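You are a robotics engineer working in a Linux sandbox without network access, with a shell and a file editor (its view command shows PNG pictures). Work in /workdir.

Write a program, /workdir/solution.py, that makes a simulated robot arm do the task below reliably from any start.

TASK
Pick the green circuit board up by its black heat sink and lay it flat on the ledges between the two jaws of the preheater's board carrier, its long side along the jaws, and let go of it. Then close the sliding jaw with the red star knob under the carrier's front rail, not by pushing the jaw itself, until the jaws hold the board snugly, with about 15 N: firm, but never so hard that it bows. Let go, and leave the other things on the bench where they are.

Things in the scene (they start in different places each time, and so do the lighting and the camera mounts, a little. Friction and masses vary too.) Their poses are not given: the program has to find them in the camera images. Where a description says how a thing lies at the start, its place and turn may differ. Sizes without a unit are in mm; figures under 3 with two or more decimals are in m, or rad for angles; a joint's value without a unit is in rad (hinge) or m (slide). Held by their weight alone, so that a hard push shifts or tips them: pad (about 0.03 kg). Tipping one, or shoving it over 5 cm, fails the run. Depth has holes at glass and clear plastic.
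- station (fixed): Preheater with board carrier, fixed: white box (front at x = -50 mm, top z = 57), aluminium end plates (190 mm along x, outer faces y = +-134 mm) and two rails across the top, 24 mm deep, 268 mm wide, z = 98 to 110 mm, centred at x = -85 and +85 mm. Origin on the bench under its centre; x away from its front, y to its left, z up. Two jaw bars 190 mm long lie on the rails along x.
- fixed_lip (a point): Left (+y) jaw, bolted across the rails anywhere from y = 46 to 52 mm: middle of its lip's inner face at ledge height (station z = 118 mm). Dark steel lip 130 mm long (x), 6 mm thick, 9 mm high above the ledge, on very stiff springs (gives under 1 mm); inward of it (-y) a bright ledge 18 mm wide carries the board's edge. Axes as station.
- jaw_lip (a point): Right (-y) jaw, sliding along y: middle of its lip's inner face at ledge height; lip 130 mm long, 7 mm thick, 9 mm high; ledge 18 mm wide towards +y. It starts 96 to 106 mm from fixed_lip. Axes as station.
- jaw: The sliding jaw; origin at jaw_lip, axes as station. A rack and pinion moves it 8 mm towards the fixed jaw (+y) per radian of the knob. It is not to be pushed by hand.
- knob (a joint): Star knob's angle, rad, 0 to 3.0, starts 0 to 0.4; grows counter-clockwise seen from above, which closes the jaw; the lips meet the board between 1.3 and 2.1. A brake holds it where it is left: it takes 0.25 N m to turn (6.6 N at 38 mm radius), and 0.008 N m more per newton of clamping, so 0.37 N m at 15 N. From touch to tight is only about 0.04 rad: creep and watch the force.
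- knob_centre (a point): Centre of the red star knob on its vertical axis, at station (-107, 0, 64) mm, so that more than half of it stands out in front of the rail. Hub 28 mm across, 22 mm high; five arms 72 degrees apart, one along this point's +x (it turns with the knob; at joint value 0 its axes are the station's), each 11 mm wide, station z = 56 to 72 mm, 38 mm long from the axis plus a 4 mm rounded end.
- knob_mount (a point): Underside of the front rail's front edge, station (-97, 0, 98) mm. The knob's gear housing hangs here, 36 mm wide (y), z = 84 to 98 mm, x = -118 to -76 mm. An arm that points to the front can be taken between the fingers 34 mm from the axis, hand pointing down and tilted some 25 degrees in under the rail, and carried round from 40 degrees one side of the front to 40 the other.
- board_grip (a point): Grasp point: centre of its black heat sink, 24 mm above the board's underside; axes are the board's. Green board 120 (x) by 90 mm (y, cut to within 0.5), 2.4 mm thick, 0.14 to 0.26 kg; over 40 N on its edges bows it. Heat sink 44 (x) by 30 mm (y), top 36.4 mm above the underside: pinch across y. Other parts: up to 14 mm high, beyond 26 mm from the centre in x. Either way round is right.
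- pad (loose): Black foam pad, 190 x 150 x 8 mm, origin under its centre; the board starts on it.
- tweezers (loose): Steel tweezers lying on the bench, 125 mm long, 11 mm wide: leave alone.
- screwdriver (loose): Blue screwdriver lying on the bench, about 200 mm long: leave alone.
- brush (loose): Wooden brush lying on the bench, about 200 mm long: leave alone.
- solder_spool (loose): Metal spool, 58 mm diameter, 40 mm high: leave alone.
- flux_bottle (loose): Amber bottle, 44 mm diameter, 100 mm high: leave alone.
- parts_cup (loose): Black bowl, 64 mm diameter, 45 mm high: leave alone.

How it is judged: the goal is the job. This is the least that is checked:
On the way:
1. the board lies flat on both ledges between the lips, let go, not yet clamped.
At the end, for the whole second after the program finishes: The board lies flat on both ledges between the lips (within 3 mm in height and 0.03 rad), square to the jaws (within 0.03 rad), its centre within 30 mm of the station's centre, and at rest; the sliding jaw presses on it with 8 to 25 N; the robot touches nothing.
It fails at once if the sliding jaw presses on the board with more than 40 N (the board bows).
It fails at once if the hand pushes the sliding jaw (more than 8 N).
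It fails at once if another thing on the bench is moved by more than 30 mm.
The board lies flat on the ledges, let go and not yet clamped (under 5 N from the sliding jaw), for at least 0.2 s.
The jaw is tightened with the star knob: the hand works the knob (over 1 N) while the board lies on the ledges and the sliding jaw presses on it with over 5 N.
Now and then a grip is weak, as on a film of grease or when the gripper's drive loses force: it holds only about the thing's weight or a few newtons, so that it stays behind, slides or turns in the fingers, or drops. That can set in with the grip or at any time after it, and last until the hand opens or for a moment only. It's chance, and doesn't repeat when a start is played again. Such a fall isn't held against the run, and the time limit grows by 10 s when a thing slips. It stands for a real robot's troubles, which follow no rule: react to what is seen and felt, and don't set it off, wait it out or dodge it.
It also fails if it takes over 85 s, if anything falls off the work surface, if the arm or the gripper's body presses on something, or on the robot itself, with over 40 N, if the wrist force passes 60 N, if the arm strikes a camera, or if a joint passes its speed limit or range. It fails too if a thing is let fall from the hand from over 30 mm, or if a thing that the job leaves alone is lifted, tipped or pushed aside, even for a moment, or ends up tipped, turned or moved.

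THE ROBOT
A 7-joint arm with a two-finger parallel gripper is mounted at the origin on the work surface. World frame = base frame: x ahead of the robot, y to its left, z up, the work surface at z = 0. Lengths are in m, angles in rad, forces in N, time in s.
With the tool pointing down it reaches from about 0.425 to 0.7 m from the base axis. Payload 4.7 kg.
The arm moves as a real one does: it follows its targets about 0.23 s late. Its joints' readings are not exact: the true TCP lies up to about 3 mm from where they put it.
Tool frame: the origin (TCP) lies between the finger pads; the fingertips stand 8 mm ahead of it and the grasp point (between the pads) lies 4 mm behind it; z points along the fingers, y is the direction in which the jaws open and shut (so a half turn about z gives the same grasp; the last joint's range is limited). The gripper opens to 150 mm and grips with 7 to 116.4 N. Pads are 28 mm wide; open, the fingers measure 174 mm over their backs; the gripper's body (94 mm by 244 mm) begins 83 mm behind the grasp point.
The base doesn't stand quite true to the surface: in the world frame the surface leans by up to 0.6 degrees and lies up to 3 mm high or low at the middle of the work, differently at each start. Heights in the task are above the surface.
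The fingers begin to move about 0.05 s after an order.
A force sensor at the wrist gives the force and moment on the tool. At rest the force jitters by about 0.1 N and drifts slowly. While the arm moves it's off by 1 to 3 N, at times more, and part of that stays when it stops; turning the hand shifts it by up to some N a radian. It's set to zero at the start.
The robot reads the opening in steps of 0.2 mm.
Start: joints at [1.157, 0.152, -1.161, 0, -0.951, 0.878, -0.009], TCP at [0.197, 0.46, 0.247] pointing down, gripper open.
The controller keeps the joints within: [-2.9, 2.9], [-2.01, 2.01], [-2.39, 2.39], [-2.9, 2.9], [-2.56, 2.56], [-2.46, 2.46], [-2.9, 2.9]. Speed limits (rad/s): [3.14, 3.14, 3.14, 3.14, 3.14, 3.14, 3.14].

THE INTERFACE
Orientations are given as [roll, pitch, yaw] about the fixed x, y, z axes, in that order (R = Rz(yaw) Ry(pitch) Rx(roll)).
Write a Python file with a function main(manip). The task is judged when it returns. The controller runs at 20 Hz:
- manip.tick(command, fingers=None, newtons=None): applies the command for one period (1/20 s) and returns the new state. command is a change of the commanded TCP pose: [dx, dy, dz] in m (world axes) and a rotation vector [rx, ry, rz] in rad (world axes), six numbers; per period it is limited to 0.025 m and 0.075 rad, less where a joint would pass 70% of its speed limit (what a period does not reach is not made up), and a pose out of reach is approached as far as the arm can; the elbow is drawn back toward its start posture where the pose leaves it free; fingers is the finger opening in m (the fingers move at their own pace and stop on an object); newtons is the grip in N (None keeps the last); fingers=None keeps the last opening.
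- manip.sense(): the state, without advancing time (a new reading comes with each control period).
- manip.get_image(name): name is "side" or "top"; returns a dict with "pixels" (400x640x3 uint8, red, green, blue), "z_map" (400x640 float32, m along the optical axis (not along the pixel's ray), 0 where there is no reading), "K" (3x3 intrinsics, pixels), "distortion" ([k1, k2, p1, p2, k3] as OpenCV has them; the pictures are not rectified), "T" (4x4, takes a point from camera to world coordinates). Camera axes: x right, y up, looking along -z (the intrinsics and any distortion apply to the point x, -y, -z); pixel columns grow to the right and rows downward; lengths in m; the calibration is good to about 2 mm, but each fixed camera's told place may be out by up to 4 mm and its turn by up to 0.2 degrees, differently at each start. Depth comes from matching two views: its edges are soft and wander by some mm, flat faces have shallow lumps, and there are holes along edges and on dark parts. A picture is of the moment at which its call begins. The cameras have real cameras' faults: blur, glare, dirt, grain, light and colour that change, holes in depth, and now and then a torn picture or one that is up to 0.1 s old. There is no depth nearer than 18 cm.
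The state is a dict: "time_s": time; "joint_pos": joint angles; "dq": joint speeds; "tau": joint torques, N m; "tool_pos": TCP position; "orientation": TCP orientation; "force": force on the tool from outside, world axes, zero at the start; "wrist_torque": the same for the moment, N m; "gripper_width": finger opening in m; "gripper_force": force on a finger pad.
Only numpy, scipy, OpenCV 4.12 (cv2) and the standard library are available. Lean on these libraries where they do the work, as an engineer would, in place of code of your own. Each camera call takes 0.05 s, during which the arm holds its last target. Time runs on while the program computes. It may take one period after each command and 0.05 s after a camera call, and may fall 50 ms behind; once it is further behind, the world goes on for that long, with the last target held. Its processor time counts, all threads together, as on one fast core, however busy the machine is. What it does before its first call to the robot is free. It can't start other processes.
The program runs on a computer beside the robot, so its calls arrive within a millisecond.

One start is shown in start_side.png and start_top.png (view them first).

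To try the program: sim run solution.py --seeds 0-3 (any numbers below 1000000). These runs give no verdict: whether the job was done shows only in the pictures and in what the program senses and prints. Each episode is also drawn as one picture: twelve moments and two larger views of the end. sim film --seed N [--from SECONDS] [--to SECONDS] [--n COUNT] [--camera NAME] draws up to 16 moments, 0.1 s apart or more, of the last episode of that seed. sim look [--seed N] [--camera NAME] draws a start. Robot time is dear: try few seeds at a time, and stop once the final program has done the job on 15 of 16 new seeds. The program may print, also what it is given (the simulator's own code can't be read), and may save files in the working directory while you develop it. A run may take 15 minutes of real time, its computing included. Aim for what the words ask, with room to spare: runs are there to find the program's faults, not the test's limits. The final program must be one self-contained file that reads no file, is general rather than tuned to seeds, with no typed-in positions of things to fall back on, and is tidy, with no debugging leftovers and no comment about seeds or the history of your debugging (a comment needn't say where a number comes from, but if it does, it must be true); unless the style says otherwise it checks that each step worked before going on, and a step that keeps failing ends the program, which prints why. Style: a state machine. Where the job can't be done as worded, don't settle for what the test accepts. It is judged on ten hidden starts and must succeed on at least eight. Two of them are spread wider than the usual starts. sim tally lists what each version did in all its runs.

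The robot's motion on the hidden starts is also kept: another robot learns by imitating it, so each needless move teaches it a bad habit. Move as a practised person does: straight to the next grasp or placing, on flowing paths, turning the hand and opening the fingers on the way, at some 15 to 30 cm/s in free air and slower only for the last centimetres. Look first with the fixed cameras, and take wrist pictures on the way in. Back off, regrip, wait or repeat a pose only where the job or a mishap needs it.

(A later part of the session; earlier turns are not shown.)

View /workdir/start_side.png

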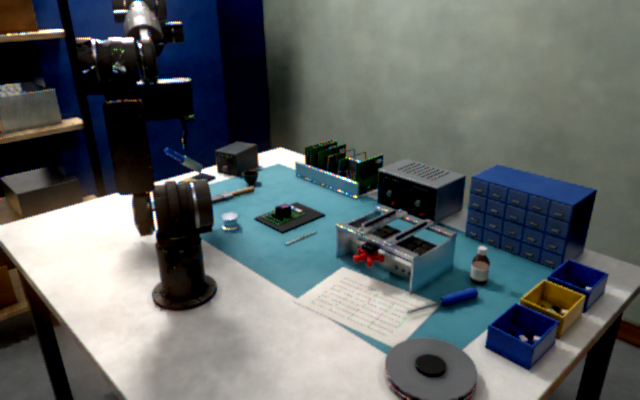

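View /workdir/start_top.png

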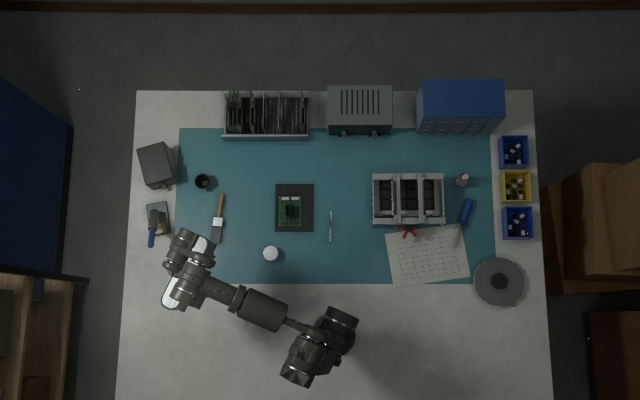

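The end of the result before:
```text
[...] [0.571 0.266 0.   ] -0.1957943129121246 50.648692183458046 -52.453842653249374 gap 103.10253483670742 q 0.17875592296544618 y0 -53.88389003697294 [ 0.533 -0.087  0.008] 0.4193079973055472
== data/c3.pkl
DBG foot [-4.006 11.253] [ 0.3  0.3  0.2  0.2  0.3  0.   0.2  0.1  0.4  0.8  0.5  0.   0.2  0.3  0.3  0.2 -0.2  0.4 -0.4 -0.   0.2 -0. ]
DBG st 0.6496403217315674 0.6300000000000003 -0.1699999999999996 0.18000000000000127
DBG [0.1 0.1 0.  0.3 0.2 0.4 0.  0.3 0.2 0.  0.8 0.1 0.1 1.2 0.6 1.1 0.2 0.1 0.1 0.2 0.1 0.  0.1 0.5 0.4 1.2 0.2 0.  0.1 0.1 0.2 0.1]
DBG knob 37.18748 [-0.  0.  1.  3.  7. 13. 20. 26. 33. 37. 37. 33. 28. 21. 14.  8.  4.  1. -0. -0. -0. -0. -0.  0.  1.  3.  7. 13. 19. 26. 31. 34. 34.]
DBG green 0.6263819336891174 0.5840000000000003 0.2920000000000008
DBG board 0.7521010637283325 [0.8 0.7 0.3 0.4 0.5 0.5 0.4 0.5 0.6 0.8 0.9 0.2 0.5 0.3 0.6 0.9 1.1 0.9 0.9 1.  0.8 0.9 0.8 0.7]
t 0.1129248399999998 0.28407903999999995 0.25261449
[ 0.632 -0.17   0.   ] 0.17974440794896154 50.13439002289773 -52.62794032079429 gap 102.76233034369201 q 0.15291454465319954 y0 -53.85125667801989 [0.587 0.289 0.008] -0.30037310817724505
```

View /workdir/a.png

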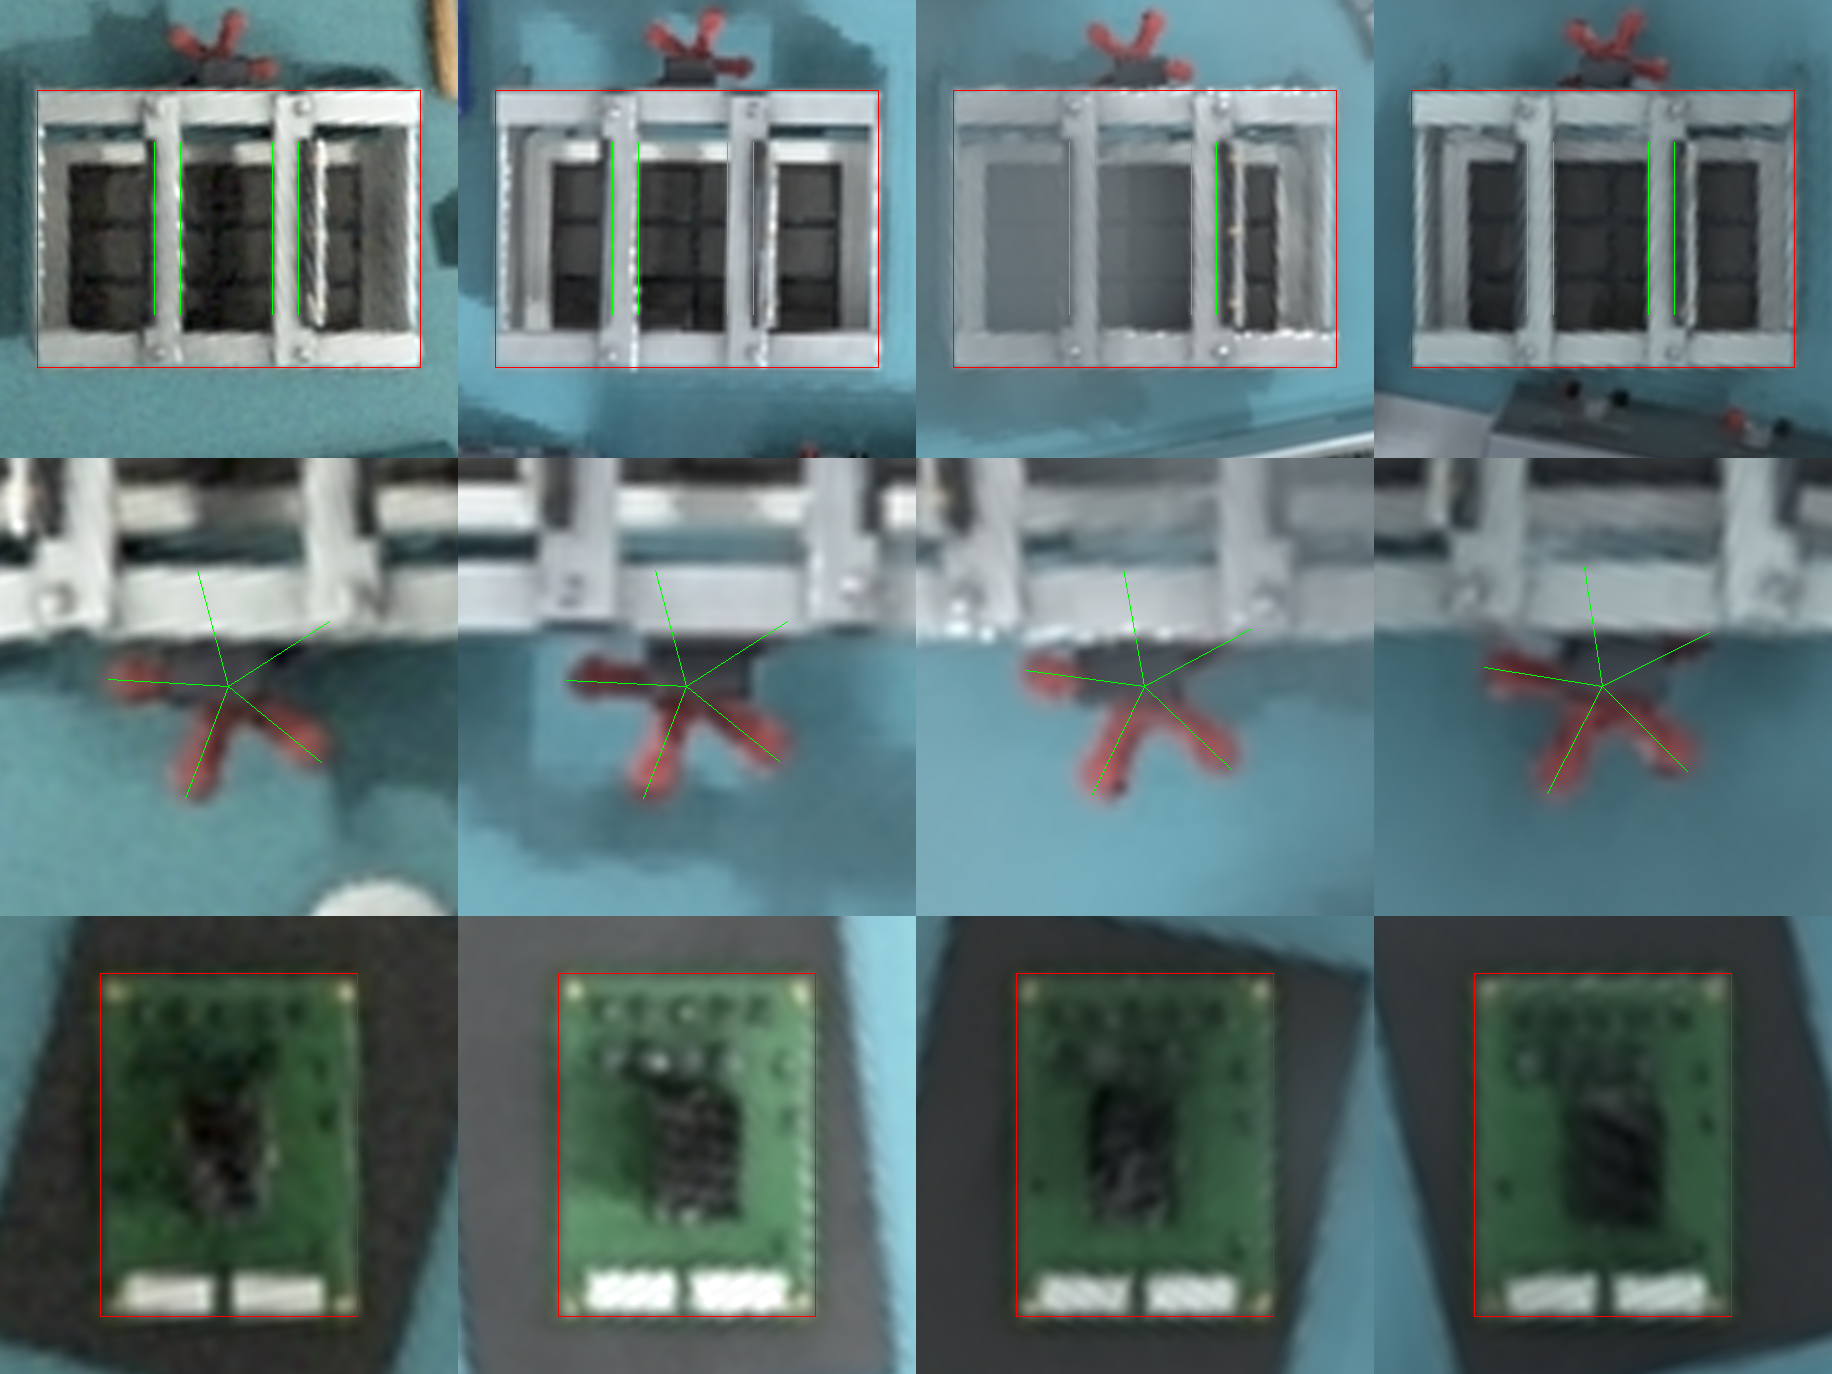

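```bash
cd /workdir; rm -f e1.pkl; cat >> p_head.py <<'E'
START_TCP = np.array([0.197, 0.46, 0.247])
START_YAW = -1.9756
PERIOD = 0.05
DOWN = Rotation.from_euler("xyz", [np.pi, 0, np.pi])

E
cat > p_arm.py <<'E'

# ---------------------------------------------------------------- moving

def smoothstep(u):
    u = np.clip(u, 0, 1)
    return u * u * (3 - 2 * u)


def timed(path, speed, turn_rate, end_speed=0.0, ramp=0.5):
    """One frame per period along path(u), u from 0 to 1, easing in and out."""
    us = np.linspace(0, 1, 120)
    frames = path(us)
    moves = np.linalg.norm(np.diff(frames.pos, axis=0), axis=1)
    turns = (frames.rot[1:] * frames.rot[:-1].inv()).magnitude()
    clock = np.r_[0, np.cumsum(np.hypot(moves / speed, turns / turn_rate) + 1e-9)]
    now, times = 0.0, []
    while now < clock[-1]:
        braking = np.sqrt((end_speed / speed) ** 2 + 2 * (clock[-1] - now) / ramp)
        now += PERIOD * min(1, (len(times) + 1) * PERIOD / ramp, max(braking - PERIOD / ramp, 0.05))
        times.append(now)
    frames = path(np.interp(times, clock, us))
    return [Frame(frames.pos[i], frames.rot[i]) for i in range(len(times))]


def curve(start, corners, goal, turning=(0.0, 0.85)):
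    """A path that rounds the given corners and turns the hand on the way."""
    points = np.array([start.pos, *corners, goal.pos])
    degree = min(2, len(points) - 1)
    knots = np.r_[[0] * degree, np.linspace(0, 1, len(points) - degree + 1), [1] * degree]
    spline = BSpline(knots, points, degree)
    turn = (goal.rot * start.rot.inv()).as_rotvec()

    def path(us):
        share = smoothstep((us - turning[0]) / (turning[1] - turning[0]))
        return Frame(spline(us), Rotation.from_rotvec(share[:, None] * turn) * start.rot)
    return path


class Arm:
    """Keeps the commanded pose and the recent sensor readings."""

    def __init__(self, manip):
        self.manip = manip
        self.state = manip.sense()
        self.target = Frame(START_TCP, Rotation.from_euler("xyz", [np.pi, 0, START_YAW]))
        self.wrenches = []

    @property
    def pose(self):
        return Frame(self.state["tool_pos"], Rotation.from_euler("xyz", self.state["orientation"]))

    @property
    def opening(self):
        return self.state["gripper_width"]

    def wrench(self, periods=1):
        """Force and moment in the tool's axes, averaged over the last periods."""
        return np.mean(self.wrenches[-periods:], axis=0)

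    def step(self, target=None, fingers=None, newtons=None):
        target = target or self.target
        turn = (target.rot * self.target.rot.inv()).as_rotvec()
        self.state = self.manip.tick(np.r_[target.pos - self.target.pos, turn], fingers, newtons)
        self.target = target
        readings = [self.state["force"], self.state["wrist_torque"]]
        self.wrenches.append(self.pose.rot.inv().apply(readings).ravel())

    def hold(self, seconds, fingers=None, newtons=None):
        for _ in range(round(seconds / PERIOD)):
            self.step(None, fingers, newtons)

    def follow(self, frames, fingers=None, until=lambda: False):
        """Run through the frames; True if the condition cut the move short."""
        for frame in frames:
            self.step(frame, fingers)
            if until():
                return True
        return False

E
cat > p_exp.py <<'E'
def tool_at_knob(knob, angle, out=0.0, side=0.0):
    angle, out, side = np.broadcast_arrays(angle, out, side)
    tilt=0.3
    rot = knob.rot * Rotation.from_rotvec(angle[..., None] * [0, 0, 1])
    local = np.stack([0.039 + out * np.sin(tilt), side, -0.002 + out * np.cos(tilt)], -1)
    return Frame(knob.pos + rot.apply(local), rot * Rotation.from_euler("xy", [np.pi, tilt]))
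def main(m):
    arm=Arm(m);UP=np.array([0,0,1.])
    v=View([m.get_image('top') for i in range(3)],np.zeros(3));sh=camera_shift(v,arm.state['joint_pos'][0]);v.origin=v.origin+sh
    S=find_station(v);B=find_board(v,PAD_HEIGHT);print(S,B)
    g=Frame(B.point([0,0,.022]),B.rot*DOWN)
    m.mark('approach')
    mid=(arm.target.pos+g.pos)/2;mid[:2]*=.52/np.hypot(*mid[:2]);mid[2]=.25
    arm.follow(timed(curve(arm.target,[mid,g.pos+.17*UP,g.pos+.05*UP],g,(0,.6)),.28,1.0),.06)
    arm.hold(.2);m.mark('close');arm.hold(.5,0,40)
    m.mark('carry')
    seat=S.frame.moved([0,(S.fixed_lip+S.jaw_lip)/2,LEDGE_TOP+.022]);seat=Frame(seat.pos,seat.rot*DOWN)
    top=seat.pos[2]+.06
    arm.follow(timed(curve(arm.target,[np.r_[g.pos[:2],top],np.r_[(g.pos[:2]+seat.pos[:2])/2,top],np.r_[seat.pos[:2],top],seat.pos+.03*UP],Frame(seat.pos+.016*UP,seat.rot),(.1,.6)),.25,1.0,.02))
    m.mark('lower');print('seat',seat.pos)
    for i in range(60):
        arm.step(Frame(arm.target.pos-.012*PERIOD*UP,seat.rot))
        if i==9: base=arm.wrench(3)
        if i>9 and base[2]-arm.wrench()[2]>2.5:break
    m.mark('touch');print('touch',arm.pose.pos-seat.pos)
    arm.step(Frame(np.r_[seat.pos[:2],arm.pose.pos[2]],seat.rot));arm.hold(.6);m.mark('open');arm.hold(.3,.06)
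    K=S.frame.moved(KNOB_CENTRE,np.pi);a0=S.arm_angle
    over=tool_at_knob(K,a0,.035);m.mark('toknob')
    p=arm.target.pos;t=tool_at_knob(K,a0,.13).pos
    fr=timed(curve(arm.target,[p+.05*UP,np.r_[t[:2],p[2]+.05],over.pos],tool_at_knob(K,a0),(.1,.7)),.22,.8)
    arm.follow(fr[:15]);arm.follow(fr[15:],.03);arm.hold(.4)
    v=View([m.get_image('top') for i in range(3)],sh);m.get_image('side');B2=find_board(v,LEDGE_TOP)
    print('placed',S.frame.local(B2.pos)*1e3,(B2.rot*S.frame.rot.inv()).as_rotvec(),(S.fixed_lip+S.jaw_lip)/2*1e3)
    meet=a0+(S.fixed_lip-S.jaw_lip-BOARD_WIDTH)/JAW_TRAVEL
    a1=min(.62,meet-.35);print('a0,a1,meet',a0,a1,meet,meet-ARM_PITCH)
    m.mark('stroke1')
    side=.015-ARM_HALF_WIDTH
    arm.follow(timed(lambda u:tool_at_knob(K,a0+u*(a1-a0),0,side*smoothstep(u*4)),.1,.6));arm.hold(.5)
    m.mark('back');b0=a1-ARM_PITCH
    arm.follow(timed(lambda u:tool_at_knob(K,a1+smoothstep((u-.15)/.7)*(b0-a1),.035*np.minimum(smoothstep(u/.25),smoothstep((1-u)/.25)),side*(1-smoothstep(u/.1))),.15,.8));arm.hold(.5)
    m.get_image('top');m.get_image('side')
    m.mark('stroke2');b1=max(meet-ARM_PITCH-.25,b0+.02)
    arm.follow(timed(lambda u:tool_at_knob(K,b0+u*(b1-b0),0,side*smoothstep(u*4)),.015,.4));arm.hold(.5)
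    m.mark('creep');a=b1
    for i in range(220):
        a+=.06*PERIOD;arm.step(tool_at_knob(K,a,0,side))
        if i==30:base=arm.wrench(10)
        if i>30 and abs(arm.wrench(2)[1]-base[1])>2:break
    print('stop at',a);m.mark('stop');arm.hold(1);m.mark('fingers');arm.hold(1,.036);w=.036
    for i in range(120):
        w-=.00015;arm.step(None,w)
        if abs(arm.wrench(2)[1])-abs(base[1])>4 and i>10:break
    m.mark('fstop');arm.hold(1);arm.hold(1,.04);m.get_image('top')
E
cat > p_dev.py <<'E'

_main=main
def main(m):
    import pickle,os,traceback,builtins
    class W:
        L=[];I=[];M=[];c=np.zeros(3)
        def sense(s):return m.sense()
        def mark(s,n):s.M.append((m.sense()['time_s'],n))
        def tick(s,c,f=None,n=None):
            r=m.tick(c,f,n);s.c=s.c+c[:3];s.L.append(dict(r,c=s.c+START_TCP,f=f));return r
        def get_image(s,n):
            t=m.sense()['time_s'];r=m.get_image(n);s.I.append((t,n,r));return r
    w=W();s0=m.sense()
    np.set_printoptions(suppress=True,linewidth=200,precision=4)
    try:_main(w)
    finally:
        os.makedirs('logs',exist_ok=True);name='logs/%05d.pkl'%(int(abs(s0['tau'][1])*1e8)%100000)
        pickle.dump(dict(L=w.L,I=w.I[:30],M=w.M,s=s0,top=[i[2] for i in w.I[:3]]),open(name,'wb'));print(name,[(round(t,2),n) for t,n in w.M])
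E
cat p_head.py p_vis.py p_arm.py p_exp.py p_dev.py | grep -v "DBG" > exp.py; sim run exp.py --seeds 0-1
```

```text
seed 0: stopped at 12.58 s: the program stopped with an error, or used up its computing time (12.58 s, 0.13 s of it while the program computed)
  peaks (forces smoothed over 0.04 s; joint_speed as a share of its limit): {'wrist_N': 5.84, 'joint_speed': 0.32}
  printed:
    Traceback (most recent call last):
      File "/workdir/exp.py", line 427, in main
        try:_main(w)
            ~~~~~^^^
      File "/workdir/exp.py", line 392, in main
        print('placed',S.frame.local(B2.pos)*1e3,(B2.rot*S.frame.rot.inv()).as_rotvec(),(S.fixed_lip+S.jaw_lip)/2*1e3)
                                     ^^^^^^
    AttributeError: 'NoneType' object has no attribute 'pos'
    Station(frame=Frame(pos=array([0.5711, 0.2661, 0.    ]), rot=Rotation.from_matrix(array([[ 0.9809,  0.1945,  0.    ],
                                [-0.1945,  0.9809, -0.    ],
                                [-0.    ,  0.    ,  1.    ]]))), fixed_lip=np.float64(0.0506401858288789), jaw_lip=np.float64(-0.0524568103195577), arm_angle=np.float64(-0.44921561452965886)) Frame(pos=array([ 0.5332, -0.0873,  0.008 ]), rot=Rotation.from_matrix(array([[ 0.9136, -0.4067,  0.    ],
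                                [ 0.4067,  0.9136,  0.    ],
                                [ 0.    ,  0.    ,  1.    ]])))
    seat [0.5709 0.2652 0.14  ]
    touch [-0.0003  0.0001  0.0019]
    logs/63512.pkl [(0.28, 'approach'), (4.13, 'close'), (4.63, 'carry'), (7.43, 'lower'), (8.78, 'touch'), (9.43, 'open'), (9.73, 'toknob')]
seed 1: ran (38.17 s, 0.17 s of it while the program computed)
  peaks (forces smoothed over 0.04 s; joint_speed as a share of its limit): {'wrist_N': 18.19, 'joint_speed': 0.4}
  printed:
    Station(frame=Frame(pos=array([ 0.6319, -0.1704,  0.    ]), rot=Rotation.from_matrix(array([[ 0.9839, -0.1788,  0.    ],
                                [ 0.1788,  0.9839,  0.    ],
                                [ 0.    ,  0.    ,  1.    ]]))), fixed_lip=np.float64(0.05012682834390227), jaw_lip=np.float64(-0.05264339341018804), arm_angle=np.float64(-0.47490083920198023)) Frame(pos=array([0.5868, 0.2892, 0.008 ]), rot=Rotation.from_matrix(array([[ 0.9553,  0.2957,  0.    ],
                                [-0.2957,  0.9553, -0.    ],
                                [-0.    ,  0.    ,  1.    ]])))
    seat [ 0.6321 -0.1716  0.14  ]
    touch [-0.0001 -0.0006  0.0003]
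    placed [  9.6484 -14.9785 118.    ] [ 0.     0.    -0.011] -1.2582825331428835
    a0,a1,meet -0.47490083920198023 0.62 1.1213768800593094 -0.1352601813766079
    stop at 0.1457398186233925
    logs/12275.pkl [(0.32, 'approach'), (3.87, 'close'), (4.37, 'carry'), (7.47, 'lower'), (8.97, 'touch'), (9.62, 'open'), (9.92, 'toknob'), (12.77, 'stroke1'), (15.77, 'back'), (19.02, 'stroke2'), (21.62, 'creep'), (30.47, 'stop'), (31.47, 'fingers'), (34.82, 'fstop')]
seed 0 drawn, picture: /workdir/pics/film_7_0.png
seed 1 drawn, picture: /workdir/pics/film_7_1.png
2 run
```

View /workdir/pics/film_7_1.png

```bash
cd /workdir; cat > pl.py <<'E'
import pickle,sys,numpy as np,cv2
from scipy.spatial.transform import Rotation as Ro
def load(f):
    d=pickle.load(open(f,'rb'));L=d['L'];g=lambda k:np.array([s[k] for s in L])
    R=Ro.from_euler('xyz',g('orientation'))
    d.update(t=g('time_s'),F=R.inv().apply(g('force')),Mt=R.inv().apply(g('wrist_torque')),p=g('tool_pos'),c=g('c'),w=g('gripper_width'),gf=g('gripper_force'),R=R,q=g('joint_pos'),dq=g('dq'))
    return d
def plot(d,t0,t1,W=1900,H=230,panels=None):
    m=(d['t']>=t0)&(d['t']<=t1);t=d['t'][m];out=[]
    for name,Y in panels or (('F tool',d['F']),('M tool',d['Mt']),('p-c mm',np.clip((d['p']-d['c'])*1e3,-8,8)),('w mm',d['w'][:,None]*1e3),('gf',d['gf'][:,None])):
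        Y=Y[m];im=np.full((H,W,3),255,np.uint8);lo,hi=Y.min(),Y.max()+1e-6
        X=lambda x:(50+(np.asarray(x)-t[0])/(t[-1]-t[0])*(W-60)).astype(int);V=lambda y:(H-8-(np.asarray(y)-lo)/(hi-lo)*(H-16)).astype(int)
        st=10**np.floor(np.log10((hi-lo)/2));st*=2 if (hi-lo)/st>10 else 1
        for y in np.arange(np.ceil(lo/st)*st,hi,st):cv2.line(im,(50,int(V(y))),(W,int(V(y))),(225,)*3);cv2.putText(im,'%.3g'%y,(0,int(V(y))+4),0,.4,(0,0,0))
        for x in np.arange(np.ceil(t[0]),t[-1]):cv2.line(im,(int(X(x)),0),(int(X(x)),H),(225,)*3);cv2.putText(im,'%d'%x,(int(X(x)),H-2),0,.4,(0,0,0))
        for x,n in d['M']:
            if t[0]<=x<=t[-1]:cv2.line(im,(int(X(x)),0),(int(X(x)),H),(150,)*3);cv2.putText(im,n,(int(X(x)),25),0,.45,(0,0,0))
        for k in range(Y.shape[1]):cv2.polylines(im,[np.c_[X(t),V(Y[:,k])].astype(np.int32)],False,[(0,0,220),(0,150,0),(220,0,0)][k],1,cv2.LINE_AA)
        cv2.putText(im,name,(60,12),0,.5,(0,0,0));cv2.line(im,(0,H-1),(W,H-1),(0,0,0));out.append(im)
    return np.vstack(out)
if __name__=='__main__':
    cv2.imwrite(sys.argv[4],plot(load(f'logs/{sys.argv[1]}.pkl'),float(sys.argv[2]),float(sys.argv[3])))
E
python3 pl.py 12275 0 13 a.png; python3 pl.py 12275 12 40 b.png
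python3 - <<'E'
import pickle,cv2,numpy as np
o=[]
for f,ks in (('63512',(3,6)),('12275',(3,6,7,8,9))):
    d=pickle.load(open(f'/workdir/logs/{f}.pkl','rb'))
    for k in ks:
        if k>=len(d['I']):continue
        t,n,im=d['I'][k]
        u,v={('63512','top'):(265,195),('63512','side'):(280,190),('12275','top'):(380,185),('12275','side'):(400,225)}[f,n]
        o.append(cv2.resize(im['pixels'][v-60:v+60,u-60:u+60,::-1],(600,600),interpolation=cv2.INTER_CUBIC))
cv2.imwrite('/workdir/c.png',np.vstack([np.hstack(o[:3]),np.hstack(o[3:6])]))
E
```

View /workdir/a.png

View /workdir/b.png

View /workdir/c.png

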